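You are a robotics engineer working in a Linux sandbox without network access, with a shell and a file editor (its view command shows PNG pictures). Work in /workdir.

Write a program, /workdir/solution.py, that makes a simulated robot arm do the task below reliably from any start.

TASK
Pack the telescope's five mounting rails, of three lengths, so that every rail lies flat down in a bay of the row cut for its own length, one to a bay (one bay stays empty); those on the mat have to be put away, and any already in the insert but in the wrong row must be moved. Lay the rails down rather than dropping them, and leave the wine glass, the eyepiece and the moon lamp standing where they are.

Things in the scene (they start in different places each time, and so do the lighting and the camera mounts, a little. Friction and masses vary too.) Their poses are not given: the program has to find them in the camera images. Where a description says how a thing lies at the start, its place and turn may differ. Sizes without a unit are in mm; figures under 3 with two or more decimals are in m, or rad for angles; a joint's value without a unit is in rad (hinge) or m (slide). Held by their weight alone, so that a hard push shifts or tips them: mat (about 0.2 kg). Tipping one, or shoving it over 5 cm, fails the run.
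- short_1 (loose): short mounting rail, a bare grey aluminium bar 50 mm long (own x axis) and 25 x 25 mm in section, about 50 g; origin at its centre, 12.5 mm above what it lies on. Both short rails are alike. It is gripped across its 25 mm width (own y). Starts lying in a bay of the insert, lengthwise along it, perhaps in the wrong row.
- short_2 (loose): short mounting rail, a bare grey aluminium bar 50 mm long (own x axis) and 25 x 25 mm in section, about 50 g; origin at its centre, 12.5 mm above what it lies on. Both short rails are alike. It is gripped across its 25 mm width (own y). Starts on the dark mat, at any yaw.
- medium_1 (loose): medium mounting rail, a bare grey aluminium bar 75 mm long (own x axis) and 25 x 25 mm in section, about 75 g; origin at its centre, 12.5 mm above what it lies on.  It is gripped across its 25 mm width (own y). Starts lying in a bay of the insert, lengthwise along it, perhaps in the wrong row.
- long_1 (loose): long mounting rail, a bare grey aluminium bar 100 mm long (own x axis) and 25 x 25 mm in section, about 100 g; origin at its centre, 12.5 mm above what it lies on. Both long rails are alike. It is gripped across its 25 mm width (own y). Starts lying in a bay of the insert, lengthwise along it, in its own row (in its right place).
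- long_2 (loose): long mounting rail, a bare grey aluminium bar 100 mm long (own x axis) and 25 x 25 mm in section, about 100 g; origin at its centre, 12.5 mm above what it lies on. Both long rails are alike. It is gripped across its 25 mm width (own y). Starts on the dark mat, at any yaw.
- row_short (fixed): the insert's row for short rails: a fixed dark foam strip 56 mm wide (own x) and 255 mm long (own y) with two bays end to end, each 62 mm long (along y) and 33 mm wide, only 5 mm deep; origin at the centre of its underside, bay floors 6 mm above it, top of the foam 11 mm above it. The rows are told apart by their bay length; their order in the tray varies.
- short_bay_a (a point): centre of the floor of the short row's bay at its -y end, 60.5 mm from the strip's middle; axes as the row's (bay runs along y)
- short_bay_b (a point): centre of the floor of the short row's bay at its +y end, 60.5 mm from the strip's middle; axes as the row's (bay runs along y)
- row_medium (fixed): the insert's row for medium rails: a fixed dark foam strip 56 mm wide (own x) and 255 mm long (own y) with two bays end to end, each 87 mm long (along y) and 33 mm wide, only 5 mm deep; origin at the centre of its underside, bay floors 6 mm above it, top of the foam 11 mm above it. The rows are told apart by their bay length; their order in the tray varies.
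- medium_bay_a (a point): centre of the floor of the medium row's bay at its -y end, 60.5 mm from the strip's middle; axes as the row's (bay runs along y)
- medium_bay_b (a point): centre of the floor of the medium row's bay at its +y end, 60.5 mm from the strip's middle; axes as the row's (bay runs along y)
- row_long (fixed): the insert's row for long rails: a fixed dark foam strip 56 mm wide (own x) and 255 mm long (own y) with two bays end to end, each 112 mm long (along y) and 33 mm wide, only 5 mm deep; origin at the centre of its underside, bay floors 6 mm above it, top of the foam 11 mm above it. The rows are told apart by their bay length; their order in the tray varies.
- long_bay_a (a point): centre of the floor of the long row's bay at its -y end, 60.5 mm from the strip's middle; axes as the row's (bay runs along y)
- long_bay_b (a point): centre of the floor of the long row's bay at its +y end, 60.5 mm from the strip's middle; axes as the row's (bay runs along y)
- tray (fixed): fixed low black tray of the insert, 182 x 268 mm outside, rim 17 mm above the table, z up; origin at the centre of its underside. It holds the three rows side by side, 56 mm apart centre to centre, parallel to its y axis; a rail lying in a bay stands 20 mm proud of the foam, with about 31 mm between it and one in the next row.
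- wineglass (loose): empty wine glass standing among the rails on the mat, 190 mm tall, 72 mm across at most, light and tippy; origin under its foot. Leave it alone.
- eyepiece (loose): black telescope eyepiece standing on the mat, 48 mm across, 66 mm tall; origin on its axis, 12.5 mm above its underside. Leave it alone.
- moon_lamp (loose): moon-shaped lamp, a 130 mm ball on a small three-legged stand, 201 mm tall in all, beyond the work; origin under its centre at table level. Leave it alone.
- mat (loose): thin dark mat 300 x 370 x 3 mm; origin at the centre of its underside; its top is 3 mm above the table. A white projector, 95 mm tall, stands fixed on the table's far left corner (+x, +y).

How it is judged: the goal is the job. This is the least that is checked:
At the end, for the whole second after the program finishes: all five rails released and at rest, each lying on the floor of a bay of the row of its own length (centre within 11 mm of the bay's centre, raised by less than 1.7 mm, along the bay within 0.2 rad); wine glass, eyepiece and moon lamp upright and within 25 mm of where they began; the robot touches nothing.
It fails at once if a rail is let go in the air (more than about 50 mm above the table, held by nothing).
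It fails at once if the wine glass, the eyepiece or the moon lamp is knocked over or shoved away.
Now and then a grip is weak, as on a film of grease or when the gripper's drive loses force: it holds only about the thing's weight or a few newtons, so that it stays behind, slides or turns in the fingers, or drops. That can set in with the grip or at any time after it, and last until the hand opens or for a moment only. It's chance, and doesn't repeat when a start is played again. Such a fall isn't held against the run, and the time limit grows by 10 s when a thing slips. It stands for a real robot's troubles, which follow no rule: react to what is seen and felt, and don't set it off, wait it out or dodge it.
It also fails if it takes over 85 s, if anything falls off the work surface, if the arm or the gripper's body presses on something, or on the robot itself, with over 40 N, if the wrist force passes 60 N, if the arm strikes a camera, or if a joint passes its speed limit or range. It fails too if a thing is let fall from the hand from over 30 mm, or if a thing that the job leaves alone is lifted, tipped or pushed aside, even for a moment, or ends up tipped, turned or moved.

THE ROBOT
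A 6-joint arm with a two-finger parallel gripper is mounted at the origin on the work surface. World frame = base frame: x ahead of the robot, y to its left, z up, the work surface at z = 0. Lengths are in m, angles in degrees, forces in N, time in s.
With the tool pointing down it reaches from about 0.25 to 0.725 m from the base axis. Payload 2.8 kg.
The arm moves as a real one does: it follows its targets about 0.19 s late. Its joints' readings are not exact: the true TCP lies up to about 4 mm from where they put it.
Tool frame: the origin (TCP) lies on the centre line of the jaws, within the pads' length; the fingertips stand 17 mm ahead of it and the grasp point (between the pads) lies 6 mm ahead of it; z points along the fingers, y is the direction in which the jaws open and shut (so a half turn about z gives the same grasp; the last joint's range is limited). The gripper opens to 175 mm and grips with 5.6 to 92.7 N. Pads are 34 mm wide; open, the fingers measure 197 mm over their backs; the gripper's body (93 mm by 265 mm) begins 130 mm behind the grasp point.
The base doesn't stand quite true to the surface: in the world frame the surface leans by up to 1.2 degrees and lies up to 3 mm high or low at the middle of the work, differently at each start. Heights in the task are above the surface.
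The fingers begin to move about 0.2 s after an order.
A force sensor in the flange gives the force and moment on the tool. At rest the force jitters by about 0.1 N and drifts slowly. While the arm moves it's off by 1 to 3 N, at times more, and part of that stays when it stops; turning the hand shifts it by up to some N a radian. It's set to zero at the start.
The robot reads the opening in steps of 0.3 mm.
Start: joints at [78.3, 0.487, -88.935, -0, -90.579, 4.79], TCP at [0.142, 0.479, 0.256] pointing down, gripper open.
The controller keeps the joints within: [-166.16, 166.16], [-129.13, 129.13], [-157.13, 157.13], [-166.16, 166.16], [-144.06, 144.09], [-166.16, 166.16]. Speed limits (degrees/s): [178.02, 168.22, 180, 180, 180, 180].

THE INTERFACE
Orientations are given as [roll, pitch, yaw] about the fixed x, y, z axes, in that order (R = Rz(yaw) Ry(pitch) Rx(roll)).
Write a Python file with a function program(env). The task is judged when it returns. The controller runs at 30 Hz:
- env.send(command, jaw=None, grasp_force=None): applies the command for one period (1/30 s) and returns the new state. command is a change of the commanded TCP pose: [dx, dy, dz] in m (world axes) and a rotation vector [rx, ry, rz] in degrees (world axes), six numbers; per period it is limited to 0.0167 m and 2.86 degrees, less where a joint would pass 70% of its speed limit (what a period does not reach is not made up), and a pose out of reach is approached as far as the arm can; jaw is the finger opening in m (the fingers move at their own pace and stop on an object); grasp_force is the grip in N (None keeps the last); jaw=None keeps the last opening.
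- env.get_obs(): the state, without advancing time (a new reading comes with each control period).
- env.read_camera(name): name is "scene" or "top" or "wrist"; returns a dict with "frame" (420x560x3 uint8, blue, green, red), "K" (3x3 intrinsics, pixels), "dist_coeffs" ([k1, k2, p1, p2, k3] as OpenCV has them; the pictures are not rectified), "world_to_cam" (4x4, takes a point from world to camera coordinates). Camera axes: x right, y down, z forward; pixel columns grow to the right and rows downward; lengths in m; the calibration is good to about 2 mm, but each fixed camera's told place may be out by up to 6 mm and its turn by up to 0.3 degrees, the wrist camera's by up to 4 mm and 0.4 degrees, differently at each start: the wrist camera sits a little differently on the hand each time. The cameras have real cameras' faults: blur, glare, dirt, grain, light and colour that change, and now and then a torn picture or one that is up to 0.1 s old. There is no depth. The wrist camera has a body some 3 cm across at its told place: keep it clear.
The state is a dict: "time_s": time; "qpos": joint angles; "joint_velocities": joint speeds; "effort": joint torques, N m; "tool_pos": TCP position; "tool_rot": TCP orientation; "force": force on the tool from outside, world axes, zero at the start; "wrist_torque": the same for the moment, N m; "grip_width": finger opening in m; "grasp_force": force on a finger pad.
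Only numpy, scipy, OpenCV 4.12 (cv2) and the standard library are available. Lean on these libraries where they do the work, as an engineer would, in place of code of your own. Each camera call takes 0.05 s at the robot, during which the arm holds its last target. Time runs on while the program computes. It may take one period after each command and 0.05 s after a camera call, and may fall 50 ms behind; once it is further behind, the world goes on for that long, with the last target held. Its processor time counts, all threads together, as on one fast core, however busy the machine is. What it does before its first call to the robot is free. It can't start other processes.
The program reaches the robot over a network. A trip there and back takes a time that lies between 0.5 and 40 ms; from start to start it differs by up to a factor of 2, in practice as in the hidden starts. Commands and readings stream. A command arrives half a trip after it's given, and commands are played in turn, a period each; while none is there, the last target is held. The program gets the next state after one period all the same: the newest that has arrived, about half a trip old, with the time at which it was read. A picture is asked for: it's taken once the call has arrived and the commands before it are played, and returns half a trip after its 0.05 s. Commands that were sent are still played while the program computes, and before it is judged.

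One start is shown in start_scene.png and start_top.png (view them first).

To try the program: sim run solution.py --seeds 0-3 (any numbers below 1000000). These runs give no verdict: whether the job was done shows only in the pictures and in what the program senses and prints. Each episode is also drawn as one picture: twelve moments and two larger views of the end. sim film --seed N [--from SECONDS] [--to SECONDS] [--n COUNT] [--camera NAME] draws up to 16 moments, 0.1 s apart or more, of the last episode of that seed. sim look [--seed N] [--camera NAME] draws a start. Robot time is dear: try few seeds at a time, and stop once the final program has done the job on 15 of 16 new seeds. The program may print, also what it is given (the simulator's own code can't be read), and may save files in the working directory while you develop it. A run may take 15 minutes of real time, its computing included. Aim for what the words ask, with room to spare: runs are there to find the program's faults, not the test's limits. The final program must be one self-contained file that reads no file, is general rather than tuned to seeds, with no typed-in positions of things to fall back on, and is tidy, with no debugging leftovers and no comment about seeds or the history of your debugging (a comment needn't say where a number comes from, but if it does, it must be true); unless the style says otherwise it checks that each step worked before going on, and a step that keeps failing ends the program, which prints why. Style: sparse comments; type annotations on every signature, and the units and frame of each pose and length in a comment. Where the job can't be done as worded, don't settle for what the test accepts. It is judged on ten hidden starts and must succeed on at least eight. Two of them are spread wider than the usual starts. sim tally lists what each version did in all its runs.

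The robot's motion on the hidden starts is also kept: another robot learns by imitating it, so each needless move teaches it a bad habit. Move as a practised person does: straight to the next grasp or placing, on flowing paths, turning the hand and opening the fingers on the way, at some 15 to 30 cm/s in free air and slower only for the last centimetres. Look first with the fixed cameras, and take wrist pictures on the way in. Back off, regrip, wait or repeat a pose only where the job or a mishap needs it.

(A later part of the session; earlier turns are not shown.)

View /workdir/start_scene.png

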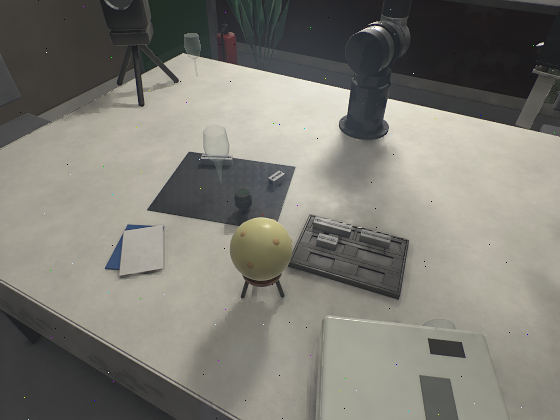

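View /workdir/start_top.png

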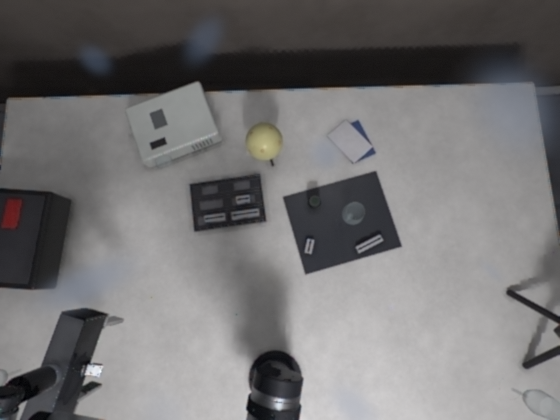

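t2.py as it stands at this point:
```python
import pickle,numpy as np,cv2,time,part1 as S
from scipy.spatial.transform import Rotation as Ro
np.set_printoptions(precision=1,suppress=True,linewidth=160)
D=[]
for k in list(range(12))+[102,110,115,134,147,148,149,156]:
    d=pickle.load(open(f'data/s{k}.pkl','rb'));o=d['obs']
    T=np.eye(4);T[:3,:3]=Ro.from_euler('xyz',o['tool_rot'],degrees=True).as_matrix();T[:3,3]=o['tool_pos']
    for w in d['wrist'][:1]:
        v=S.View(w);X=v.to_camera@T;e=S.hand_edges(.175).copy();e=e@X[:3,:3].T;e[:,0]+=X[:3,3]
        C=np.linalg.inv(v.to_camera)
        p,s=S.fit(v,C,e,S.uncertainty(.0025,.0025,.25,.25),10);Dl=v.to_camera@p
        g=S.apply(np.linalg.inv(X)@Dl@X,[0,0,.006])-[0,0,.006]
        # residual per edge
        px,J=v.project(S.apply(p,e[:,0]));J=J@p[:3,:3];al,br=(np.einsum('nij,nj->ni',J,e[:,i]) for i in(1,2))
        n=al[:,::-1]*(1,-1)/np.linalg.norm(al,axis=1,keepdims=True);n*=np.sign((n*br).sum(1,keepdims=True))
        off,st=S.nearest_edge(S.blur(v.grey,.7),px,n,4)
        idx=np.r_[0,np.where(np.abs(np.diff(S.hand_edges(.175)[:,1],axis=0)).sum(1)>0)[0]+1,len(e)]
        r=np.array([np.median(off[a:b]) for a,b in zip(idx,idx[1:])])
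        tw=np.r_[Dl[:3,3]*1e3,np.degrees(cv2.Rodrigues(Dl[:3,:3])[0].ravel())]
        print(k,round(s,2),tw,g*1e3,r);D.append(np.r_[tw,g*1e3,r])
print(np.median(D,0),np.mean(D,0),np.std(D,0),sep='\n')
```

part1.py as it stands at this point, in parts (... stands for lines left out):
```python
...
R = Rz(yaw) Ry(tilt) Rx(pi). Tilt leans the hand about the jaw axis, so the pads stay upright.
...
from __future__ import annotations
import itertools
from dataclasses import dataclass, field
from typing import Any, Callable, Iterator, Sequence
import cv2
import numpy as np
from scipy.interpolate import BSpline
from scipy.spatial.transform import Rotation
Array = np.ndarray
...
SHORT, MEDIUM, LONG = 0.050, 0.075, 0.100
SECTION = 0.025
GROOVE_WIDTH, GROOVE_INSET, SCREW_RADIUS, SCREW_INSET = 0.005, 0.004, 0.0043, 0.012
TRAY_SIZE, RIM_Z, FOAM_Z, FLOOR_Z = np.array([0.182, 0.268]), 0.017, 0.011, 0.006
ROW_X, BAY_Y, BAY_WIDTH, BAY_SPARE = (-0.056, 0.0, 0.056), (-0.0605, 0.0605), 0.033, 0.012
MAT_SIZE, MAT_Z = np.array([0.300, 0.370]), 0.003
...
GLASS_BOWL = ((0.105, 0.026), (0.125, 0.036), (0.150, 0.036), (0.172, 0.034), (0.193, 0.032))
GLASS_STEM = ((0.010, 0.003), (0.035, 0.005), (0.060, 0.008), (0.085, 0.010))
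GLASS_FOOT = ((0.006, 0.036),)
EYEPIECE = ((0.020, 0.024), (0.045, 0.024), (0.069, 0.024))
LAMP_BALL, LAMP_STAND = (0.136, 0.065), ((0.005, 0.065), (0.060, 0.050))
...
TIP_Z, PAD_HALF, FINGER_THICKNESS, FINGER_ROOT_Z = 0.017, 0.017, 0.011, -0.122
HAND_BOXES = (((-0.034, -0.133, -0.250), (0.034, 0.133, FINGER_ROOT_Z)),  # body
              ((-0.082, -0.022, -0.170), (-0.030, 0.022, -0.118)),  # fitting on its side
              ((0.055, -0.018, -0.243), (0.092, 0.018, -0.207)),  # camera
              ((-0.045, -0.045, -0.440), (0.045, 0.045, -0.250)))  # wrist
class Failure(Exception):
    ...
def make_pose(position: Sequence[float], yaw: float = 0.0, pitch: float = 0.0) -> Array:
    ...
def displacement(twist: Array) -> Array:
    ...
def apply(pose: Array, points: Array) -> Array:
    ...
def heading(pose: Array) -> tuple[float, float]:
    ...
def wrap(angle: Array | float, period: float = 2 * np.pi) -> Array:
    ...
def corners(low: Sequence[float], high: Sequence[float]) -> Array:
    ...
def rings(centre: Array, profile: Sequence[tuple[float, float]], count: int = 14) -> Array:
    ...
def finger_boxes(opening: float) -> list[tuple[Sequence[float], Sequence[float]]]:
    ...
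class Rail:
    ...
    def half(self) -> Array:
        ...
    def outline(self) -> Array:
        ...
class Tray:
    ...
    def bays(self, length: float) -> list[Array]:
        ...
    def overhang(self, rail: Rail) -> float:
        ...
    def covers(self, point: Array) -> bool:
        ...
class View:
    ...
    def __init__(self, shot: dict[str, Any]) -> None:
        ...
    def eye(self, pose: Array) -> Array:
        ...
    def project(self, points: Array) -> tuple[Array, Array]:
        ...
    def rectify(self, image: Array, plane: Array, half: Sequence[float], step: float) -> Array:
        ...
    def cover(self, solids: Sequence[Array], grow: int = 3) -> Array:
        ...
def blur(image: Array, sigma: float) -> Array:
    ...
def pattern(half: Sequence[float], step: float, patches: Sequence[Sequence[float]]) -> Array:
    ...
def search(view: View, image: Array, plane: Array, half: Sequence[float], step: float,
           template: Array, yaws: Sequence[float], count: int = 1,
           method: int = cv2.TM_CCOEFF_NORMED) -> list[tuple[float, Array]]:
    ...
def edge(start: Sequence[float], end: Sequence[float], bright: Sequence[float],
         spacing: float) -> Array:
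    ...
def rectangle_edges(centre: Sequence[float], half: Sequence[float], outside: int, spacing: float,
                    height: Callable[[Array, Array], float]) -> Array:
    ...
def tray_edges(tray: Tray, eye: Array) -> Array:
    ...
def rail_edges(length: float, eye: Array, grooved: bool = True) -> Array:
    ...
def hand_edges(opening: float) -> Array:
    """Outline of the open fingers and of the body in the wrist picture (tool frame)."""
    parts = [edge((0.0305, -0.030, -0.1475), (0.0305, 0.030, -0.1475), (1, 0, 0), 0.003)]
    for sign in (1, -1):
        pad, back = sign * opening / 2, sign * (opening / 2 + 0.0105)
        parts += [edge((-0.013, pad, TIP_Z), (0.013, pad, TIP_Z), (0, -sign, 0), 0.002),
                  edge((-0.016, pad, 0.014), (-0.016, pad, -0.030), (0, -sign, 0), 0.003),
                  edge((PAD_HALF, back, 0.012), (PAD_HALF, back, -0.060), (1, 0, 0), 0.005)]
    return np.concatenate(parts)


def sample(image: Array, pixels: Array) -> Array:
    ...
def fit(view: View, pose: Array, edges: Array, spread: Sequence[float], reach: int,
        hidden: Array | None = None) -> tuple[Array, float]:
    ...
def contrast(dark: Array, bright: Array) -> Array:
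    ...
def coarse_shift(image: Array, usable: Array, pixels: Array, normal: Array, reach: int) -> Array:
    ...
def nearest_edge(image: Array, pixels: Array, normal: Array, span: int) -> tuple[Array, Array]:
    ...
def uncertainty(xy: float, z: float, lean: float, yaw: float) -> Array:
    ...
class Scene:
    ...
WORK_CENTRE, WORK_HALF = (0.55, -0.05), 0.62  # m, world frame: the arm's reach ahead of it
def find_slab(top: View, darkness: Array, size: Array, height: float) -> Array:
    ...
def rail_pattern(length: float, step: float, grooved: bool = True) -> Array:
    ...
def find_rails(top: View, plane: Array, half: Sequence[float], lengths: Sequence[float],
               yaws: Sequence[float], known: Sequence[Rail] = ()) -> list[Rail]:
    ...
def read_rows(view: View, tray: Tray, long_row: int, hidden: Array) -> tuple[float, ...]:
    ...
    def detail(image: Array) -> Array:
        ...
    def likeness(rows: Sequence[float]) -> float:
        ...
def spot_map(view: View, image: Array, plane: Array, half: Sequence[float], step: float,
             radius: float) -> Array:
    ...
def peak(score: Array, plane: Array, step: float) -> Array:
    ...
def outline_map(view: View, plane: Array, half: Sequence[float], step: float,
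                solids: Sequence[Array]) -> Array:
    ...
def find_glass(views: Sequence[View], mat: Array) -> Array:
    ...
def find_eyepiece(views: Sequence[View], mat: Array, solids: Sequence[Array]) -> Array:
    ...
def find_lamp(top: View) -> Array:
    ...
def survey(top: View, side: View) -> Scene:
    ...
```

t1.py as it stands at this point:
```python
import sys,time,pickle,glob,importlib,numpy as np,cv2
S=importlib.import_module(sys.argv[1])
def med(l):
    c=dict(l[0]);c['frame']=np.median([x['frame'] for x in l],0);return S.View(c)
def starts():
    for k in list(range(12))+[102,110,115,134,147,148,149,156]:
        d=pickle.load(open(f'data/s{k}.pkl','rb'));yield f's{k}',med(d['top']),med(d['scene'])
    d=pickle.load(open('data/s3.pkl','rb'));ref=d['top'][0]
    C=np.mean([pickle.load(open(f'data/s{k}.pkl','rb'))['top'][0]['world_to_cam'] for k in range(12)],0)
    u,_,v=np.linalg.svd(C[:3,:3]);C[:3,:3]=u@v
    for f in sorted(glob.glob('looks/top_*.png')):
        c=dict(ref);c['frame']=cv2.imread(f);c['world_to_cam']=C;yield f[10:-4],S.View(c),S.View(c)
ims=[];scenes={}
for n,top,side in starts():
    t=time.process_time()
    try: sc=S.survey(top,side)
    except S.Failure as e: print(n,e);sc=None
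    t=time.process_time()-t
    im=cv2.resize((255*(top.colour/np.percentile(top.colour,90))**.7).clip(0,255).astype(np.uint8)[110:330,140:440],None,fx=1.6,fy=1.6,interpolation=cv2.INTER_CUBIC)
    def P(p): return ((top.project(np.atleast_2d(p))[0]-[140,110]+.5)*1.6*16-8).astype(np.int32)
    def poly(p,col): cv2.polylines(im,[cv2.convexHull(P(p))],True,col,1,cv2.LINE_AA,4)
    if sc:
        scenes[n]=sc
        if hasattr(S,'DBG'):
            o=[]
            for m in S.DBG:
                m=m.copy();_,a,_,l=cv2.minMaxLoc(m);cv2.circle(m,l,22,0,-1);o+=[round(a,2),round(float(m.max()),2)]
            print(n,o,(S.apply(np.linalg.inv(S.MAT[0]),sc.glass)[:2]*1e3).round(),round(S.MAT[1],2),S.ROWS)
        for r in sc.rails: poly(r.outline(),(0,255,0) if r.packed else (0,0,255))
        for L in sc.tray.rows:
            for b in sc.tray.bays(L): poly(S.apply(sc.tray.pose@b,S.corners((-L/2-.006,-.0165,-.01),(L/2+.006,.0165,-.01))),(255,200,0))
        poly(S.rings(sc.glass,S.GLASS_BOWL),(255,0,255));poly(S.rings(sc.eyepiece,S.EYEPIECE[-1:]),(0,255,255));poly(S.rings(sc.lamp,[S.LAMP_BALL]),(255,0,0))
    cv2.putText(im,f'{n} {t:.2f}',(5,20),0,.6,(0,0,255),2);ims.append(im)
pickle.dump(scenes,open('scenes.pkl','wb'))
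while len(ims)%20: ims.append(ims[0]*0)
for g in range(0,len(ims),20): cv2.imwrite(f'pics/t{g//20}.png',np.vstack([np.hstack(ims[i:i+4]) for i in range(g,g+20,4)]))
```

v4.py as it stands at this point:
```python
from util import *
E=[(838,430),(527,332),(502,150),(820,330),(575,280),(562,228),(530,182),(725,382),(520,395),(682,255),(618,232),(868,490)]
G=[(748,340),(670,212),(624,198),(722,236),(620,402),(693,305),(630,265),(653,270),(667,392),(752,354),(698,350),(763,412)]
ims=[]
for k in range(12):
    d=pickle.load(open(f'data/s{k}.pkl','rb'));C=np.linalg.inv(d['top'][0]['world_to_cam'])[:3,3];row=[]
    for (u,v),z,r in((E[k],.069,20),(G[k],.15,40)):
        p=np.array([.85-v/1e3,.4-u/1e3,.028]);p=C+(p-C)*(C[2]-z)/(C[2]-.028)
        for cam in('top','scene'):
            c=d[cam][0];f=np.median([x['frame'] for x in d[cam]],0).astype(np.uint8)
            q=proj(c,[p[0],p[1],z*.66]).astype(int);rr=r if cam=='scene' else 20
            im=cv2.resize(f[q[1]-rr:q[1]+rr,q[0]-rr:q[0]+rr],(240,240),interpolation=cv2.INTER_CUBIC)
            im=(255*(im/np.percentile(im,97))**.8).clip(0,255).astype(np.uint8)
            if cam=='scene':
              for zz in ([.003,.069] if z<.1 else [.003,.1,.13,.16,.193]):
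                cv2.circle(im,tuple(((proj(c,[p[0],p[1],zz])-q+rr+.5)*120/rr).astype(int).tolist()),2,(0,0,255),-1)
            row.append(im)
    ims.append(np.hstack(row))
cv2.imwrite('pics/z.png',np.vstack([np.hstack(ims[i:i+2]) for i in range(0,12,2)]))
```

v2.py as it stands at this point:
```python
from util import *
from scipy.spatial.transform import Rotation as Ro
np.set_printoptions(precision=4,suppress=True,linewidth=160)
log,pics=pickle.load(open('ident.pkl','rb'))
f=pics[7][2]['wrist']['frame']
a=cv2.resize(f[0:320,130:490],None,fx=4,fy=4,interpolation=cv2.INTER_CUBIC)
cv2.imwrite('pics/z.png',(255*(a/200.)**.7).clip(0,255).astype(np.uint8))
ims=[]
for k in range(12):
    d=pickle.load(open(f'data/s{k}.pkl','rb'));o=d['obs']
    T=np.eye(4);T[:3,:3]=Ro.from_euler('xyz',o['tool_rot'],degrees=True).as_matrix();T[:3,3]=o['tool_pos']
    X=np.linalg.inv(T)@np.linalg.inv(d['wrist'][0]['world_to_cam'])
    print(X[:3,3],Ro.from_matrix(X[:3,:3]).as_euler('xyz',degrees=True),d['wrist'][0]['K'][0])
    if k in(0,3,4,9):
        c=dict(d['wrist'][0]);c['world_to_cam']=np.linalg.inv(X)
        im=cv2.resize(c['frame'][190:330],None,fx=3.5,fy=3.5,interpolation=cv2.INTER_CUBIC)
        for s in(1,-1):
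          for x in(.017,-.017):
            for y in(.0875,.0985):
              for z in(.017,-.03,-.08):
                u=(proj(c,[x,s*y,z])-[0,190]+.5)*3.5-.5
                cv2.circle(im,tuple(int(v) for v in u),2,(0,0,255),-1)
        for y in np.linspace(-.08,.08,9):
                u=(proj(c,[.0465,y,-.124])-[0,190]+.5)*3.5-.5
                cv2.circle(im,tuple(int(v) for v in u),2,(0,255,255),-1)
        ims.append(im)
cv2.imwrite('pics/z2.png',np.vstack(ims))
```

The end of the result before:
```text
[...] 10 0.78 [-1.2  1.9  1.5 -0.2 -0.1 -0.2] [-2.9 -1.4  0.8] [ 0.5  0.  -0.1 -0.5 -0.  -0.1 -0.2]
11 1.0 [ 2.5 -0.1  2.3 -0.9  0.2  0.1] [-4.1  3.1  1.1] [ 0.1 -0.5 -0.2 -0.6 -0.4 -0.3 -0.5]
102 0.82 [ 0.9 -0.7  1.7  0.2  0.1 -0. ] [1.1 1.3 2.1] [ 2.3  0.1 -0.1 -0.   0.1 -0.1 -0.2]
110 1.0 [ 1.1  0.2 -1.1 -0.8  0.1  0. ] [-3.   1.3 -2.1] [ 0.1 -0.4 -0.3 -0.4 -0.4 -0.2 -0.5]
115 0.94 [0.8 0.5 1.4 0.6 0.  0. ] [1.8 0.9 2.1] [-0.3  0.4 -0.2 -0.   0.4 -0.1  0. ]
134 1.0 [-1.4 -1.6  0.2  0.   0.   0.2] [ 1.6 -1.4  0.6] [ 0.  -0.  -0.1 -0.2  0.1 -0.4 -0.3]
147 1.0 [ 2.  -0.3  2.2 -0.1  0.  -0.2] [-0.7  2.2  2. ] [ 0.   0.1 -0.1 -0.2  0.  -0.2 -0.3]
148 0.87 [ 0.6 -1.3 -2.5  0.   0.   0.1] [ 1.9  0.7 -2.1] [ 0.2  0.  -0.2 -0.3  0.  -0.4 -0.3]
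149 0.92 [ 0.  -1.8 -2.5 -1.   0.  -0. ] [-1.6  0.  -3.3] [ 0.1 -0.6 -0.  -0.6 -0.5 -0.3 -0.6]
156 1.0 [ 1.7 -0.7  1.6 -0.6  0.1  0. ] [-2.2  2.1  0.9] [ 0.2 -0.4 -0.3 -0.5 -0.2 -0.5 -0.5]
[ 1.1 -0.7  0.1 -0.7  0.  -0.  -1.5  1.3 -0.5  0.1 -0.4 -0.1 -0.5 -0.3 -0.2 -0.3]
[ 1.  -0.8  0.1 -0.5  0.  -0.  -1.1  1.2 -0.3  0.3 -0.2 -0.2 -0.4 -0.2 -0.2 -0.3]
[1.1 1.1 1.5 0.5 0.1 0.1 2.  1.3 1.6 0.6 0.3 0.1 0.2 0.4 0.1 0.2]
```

```bash
cd /workdir; python3 - <<'E'
s=open('/workdir/part1.py').read()
s=s.replace('''    parts = [edge((0.0305, -0.030, -0.1475), (0.0305, 0.030, -0.1475), (1, 0, 0), 0.003)]
''','''    parts = []
''').replace("Outline of the open fingers and of the body in","Outline of the open fingers in")
open('/workdir/part1.py','w').write(s)
E
python3 t2.py | tail -12
cat > t3.py <<'E'
import pickle,numpy as np,cv2,time,part1 as S
from scipy.spatial.transform import Rotation as Ro
np.set_printoptions(precision=1,suppress=True,linewidth=160)
sc=pickle.load(open('scenes.pkl','rb'))['s2'];d=pickle.load(open('data/s2.pkl','rb'));o=d['obs']
T=np.eye(4);T[:3,:3]=Ro.from_euler('xyz',o['tool_rot'],degrees=True).as_matrix();T[:3,3]=o['tool_pos']
v=S.View(d['wrist'][0]);X=v.to_camera@T;e=S.hand_edges(.175)@X[:3,:3].T;e[:,0]+=X[:3,3]
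p,s=S.fit(v,np.linalg.inv(v.to_camera),e,S.uncertainty(.0025,.0025,.2,.2),10);Dl=v.to_camera@p;X=Dl@X
log,pics=pickle.load(open('ident.pkl','rb'));ims=[];rr=[]
def show(p): return np.r_[p[:3,3]*1e3,Ro.from_matrix(p[:3,:3]).as_euler('xyz',degrees=True)]
print(show(sc.tray.pose),[show(r.pose) for r in sc.rails])
for n,i,c in pics:
    v=S.View(c['wrist']);v.to_camera=Dl@v.to_camera;H=np.linalg.inv(v.to_camera)@X;w=log[i-1][0]['grip_width']
    hand=[S.apply(H,S.corners(*b)) for b in S.finger_boxes(w)+[((-.03,-w/2-.05,-.14),(.028,-w/2,-.122)),((-.03,w/2,-.14),(.028,w/2+.05,-.122)),((-.02,-.08,-.15),(.032,.08,-.145))]]
    t=time.process_time()
    hid=v.cover(hand+[r.outline() for r in sc.rails],5)
    e=S.tray_edges(sc.tray,v.eye(sc.tray.pose));p,s=S.fit(v,sc.tray.pose,e,S.uncertainty(.01,.006,.7,1),18,hid)
    t=time.process_time()-t
    print(n,'tray',show(p),round(s,2),round(t,3))
    im=cv2.resize((255*(v.colour/200)**.7).clip(0,255).astype(np.uint8)[:330,100:520],None,fx=1.5,fy=1.5)
    def dots(p,e,col):
        for u in (v.project(S.apply(p,e[:,0]))[0]-[100,0]+.5)*1.5:
            if abs(u).max()<1000: cv2.circle(im,tuple(u.astype(int).tolist()),1,col,-1)
    dots(p,e,(0,0,255));hid=v.cover(hand)
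    for r in sc.rails:
        q=(p@np.linalg.inv(sc.tray.pose) if s>.4 else np.eye(4))@r.pose
        e=S.rail_edges(r.length,v.eye(q));q,s2=S.fit(v,q,e,S.uncertainty(.01,.005,.3,4),12,hid)
        if s2>0:
            print('      ',r.length,show(q),round(s2,2),show(np.linalg.inv(p)@q)[[0,1,2,5]]);dots(q,e,(0,255,0))
            if n=='tray09': rr.append(v.rectify(v.colour,q@S.make_pose((0,0,.0125)),(.06,.02),.0001))
    im[cv2.resize(hid[:330,100:520],None,fx=1.5,fy=1.5)>0,0]=160
    ims.append(im)
cv2.imwrite('pics/z.png',np.vstack([np.hstack(ims[i:i+3]) for i in range(0,12,3)]))
cv2.imwrite('pics/z2.png',np.vstack(rr[:3]))
E
python3 t3.py
```

View /workdir/pics/z.png

View /workdir/pics/z2.png

```text
11 1.0 [ 2.4  3.1  1.  -0.1  0.2  0.1] [-3.8  3.1  0.2] [ 0.  -0.2 -0.3  0.  -0.2 -0.3]
102 1.0 [ 0.9 -1.7  2.  -0.   0.1 -0. ] [1.  1.2 2.3] [ 0.  -0.1 -0.1  0.1 -0.1 -0.2]
110 1.0 [ 1.2  2.9 -2.2 -0.1  0.   0. ] [-2.8  1.4 -2.9] [-0.  -0.2 -0.1  0.  -0.3 -0.2]
115 1.0 [ 0.8 -2.   2.3  0.   0.   0. ] [1.6 0.9 2.8] [ 0.1 -0.3 -0.3  0.1 -0.1 -0.1]
134 1.0 [-1.4 -1.7  0.2  0.   0.   0.3] [ 1.6 -1.4  0.5] [-0.  -0.1 -0.2  0.1 -0.3 -0.4]
147 1.0 [ 2.  -0.2  2.2 -0.1  0.  -0.2] [-0.7  2.2  2.1] [ 0.1 -0.1 -0.2  0.  -0.2 -0.3]
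148 1.0 [ 0.6 -1.4 -2.5 -0.   0.   0.1] [ 1.8  0.7 -2.1] [ 0.  -0.1 -0.3  0.  -0.4 -0.3]
149 0.89 [-0.1  1.8 -4.  -0.1  0.   0.1] [-1.5  0.  -4.4] [ 0.  -0.2 -0.7 -0.  -0.2 -0.3]
156 1.0 [ 1.8  1.8  0.7 -0.   0.1  0. ] [-2.   2.1  0.3] [ 0.  -0.2 -0.2  0.  -0.5 -0.2]
[ 1.2  1.1 -0.6 -0.1  0.   0.  -1.2  1.3 -1.1  0.  -0.1 -0.2  0.  -0.1 -0.2]
[ 1.   0.7 -0.6 -0.1  0.  -0.  -1.   1.2 -0.8  0.  -0.2 -0.3  0.  -0.2 -0.2]
[1.2 1.8 1.9 0.1 0.1 0.1 1.9 1.3 2.1 0.  0.1 0.3 0.  0.1 0.1]
[567.2 209.6   0.    0.   -0.    2.8] [array([514.2, 146.9,  18.5,  -0. ,  -0. ,  92.8]), array([570.1, 149.7,  18.5,  -0. ,  -0. ,  92.8]), array([510.4, 263.4,  18.5,  -0. ,  -0. ,  92.8]), array([ 615.6, -347.5,   15.5,    0. ,   -0. ,  108.6]), array([522.5, -81.7,  15.5,  -0. ,  -0. , 161.6])]
mov tray [563.6 214.3  -3.5  -0.2   0.5   2.9] 0.33 0.01
       0.1 [512.3 151.5  21.5  -0.    0.   92.2] 0.73 [-54.6 -60.3  24.3  89.4]
       0.075 [569.5 151.6  16.5  -0.   -0.   92.4] 0.52 [  2.6 -63.1  19.8  89.5]
       0.05 [509.6 264.5  18.5  -0.   -0.   92.2] 0.64 [-51.7  52.8  21.7  89.3]
mov tray [565.2 213.9  -7.4   0.3  -0.1   2.9] 0.55 0.009
       0.1 [510.6 152.8  19.    0.1  -0.4  90.5] 0.71 [-57.6 -58.1  26.9  87.6]
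       0.075 [569.3 153.   14.6  -0.3  -0.3  92.6] 0.81 [  1.  -60.9  22.3  89.6]
       0.05 [507.4 267.1  20.3   0.   -0.3  94.1] 0.47 [-55.   56.2  27.5  91.2]
mov tray [561.6 212.7   5.9   0.2  -0.4   2.8] 0.52 0.008
       0.1 [511.8 154.3  23.2  -0.5  -0.2  92.9] 0.96 [-52.4 -55.8  17.9  90.1]
       0.075 [567.  156.3  25.7  -0.3  -0.2  92.8] 0.94 [  2.7 -56.5  19.9  90. ]
       0.05 [507.3 267.7  22.7  -0.5  -0.2  92.6] 0.82 [-51.4  57.7  16.9  89.8]
tray16 tray [561.9 213.4   6.7   0.1   0.4   3. ] 0.61 0.007
       0.1 [512.  154.   22.6   0.4  -0.1  93.1] 1.0 [-53.1 -56.7  15.6  90.1]
       0.075 [566.9 155.9  21.5   0.4  -0.1  93.1] 1.0 [  1.8 -57.7  14.9  90.1]
       0.05 [507.  267.9  23.5   0.4  -0.2  93. ] 0.9 [-52.1  57.3  16.2  90. ]
mov tray [561.3 214.9   4.9   0.1  -0.1   3.2] 0.54 0.007
       0.1 [511.9 154.4  23.3  -0.   -0.1  93. ] 0.98 [-52.6 -57.5  18.7  89.9]
       0.075 [566.8 156.3  24.   -0.1  -0.2  93.2] 1.0 [  2.3 -58.7  19.3  90. ]
       0.05 [506.3 269.6  20.7  -0.2  -0.2  93.3] 0.91 [-51.8  57.7  15.8  90.1]
tray09 tray [563.8 214.5  -0.7   0.2   0.7   2.9] 0.57 0.007
       0.1 [511.7 154.7  21.    0.6  -0.2  93. ] 0.97 [-55.4 -57.   21.1  90.1]
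       0.075 [567.2 155.   17.2   0.7  -0.2  93.1] 0.86 [  0.1 -59.5  18.1  90.2]
       0.05 [506.7 268.5  20.1   0.6  -0.2  93. ] 0.96 [-54.6  56.9  19.9  90.1]
tray09c tray [563.7 214.6  -0.6  -0.    0.5   2.8] 0.6 0.007
       0.1 [511.4 154.2  19.2   0.5  -0.   93. ] 0.98 [-55.4 -57.7  19.3  90.2]
       0.075 [567.8 154.1  15.2   0.3   0.1  93.1] 0.72 [  0.9 -60.6  15.8  90.2]
       0.05 [506.7 268.5  19.9   0.4   0.   93. ] 0.94 [-54.5  56.7  20.1  90.1]
tray06 tray [563.9 214.5  -0.7  -0.3   0.4   2.8] 0.58 0.007
       0.1 [511.4 153.8  19.4   0.4   0.2  92.7] 0.94 [-55.5 -58.1  19.4  89.9]
       0.075 [567.9 153.9  15.7   0.3   0.3  93. ] 0.72 [  1.  -60.8  16.1  90.3]
       0.05 [506.9 268.2  19.9   0.3   0.3  93.1] 0.9 [-54.5  56.4  20.4  90.3]
tilt35 tray [563.9 212.9  -4.1   0.9  -0.1   2.9] 0.69 0.007
       0.1 [510.8 152.4  19.5  -0.1  -0.7  92.9] 0.99 [-56.1 -57.3  24.5  90. ]
       0.075 [566.3 153.5  19.3  -0.2  -0.8  93. ] 0.97 [ -0.6 -59.1  24.3  90.1]
       0.05 [504.  266.3  15.4  -0.1  -0.9  93.5] 0.72 [-57.1  56.7  18.7  90.6]
       0.05 [519.3 -83.    5.6  -0.9  -0.2 160.3] 0.99 [ -59.6 -293.1   14.2  157.4]
tilt-35 tray [564.2 216.3   2.4  -0.9  -0.3   2.7] 0.53 0.007
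       0.1 [512.4 159.7  10.5  -0.3   0.9  93.7] 1.0 [-54.3 -54.2   7.5  91. ]
       0.075 [568.7 156.8  19.7  -0.5   0.8  93.1] 0.76 [  1.8 -59.9  16.4  90.4]
       0.05 [508.3 268.5  22.4  -0.4   0.9  93. ] 0.91 [-53.2  54.5  21.1  90.3]
yaw0 tray [563.3 218.    1.7  -0.5   0.4   3.4] 0.68 0.007
       0.1 [512.1 155.   20.7   0.3   0.5  93.4] 1.0 [-55.  -60.   18.2  90. ]
       0.075 [567.6 156.   22.4   0.2   0.4  93.2] 0.98 [  0.5 -62.2  20.2  89.8]
       0.05 [506.8 270.1  21.1   0.3   0.4  93.3] 0.96 [-53.5  55.2  19.4  89.9]
       0.1 [ 632.3 -335.1   20.5    0.5    0.3  108.7] 0.13 [  36.2 -556.3   14.5  105.3]
       0.05 [522.  -73.5  10.5   0.5  -0.2 161.3] 0.91 [ -58.5 -288.6    6.1  157.9]
mat tray [567.2 209.6   0.    0.   -0.    2.8] 0.0 0.006
       0.1 [ 620.5 -343.2    8.6   -0.3    0.1  109.6] 0.85 [  25.9 -554.8    8.6  106.7]
       0.05 [522.5 -75.2  14.4  -0.   -0.  162.8] 0.86 [ -58.7 -282.3   14.4  160. ]
far tray [567.2 209.6   0.    0.   -0.    2.8] 0.0 0.006
       0.1 [ 619.3 -341.7   13.    -0.    -0.   109.5] 0.99 [  24.8 -553.2   13.   106.7]
[ WARN:0@0.784] global loadsave.cpp:1063 imwrite_ Unsupported depth image for selected encoder is fallbacked to CV_8U.
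```

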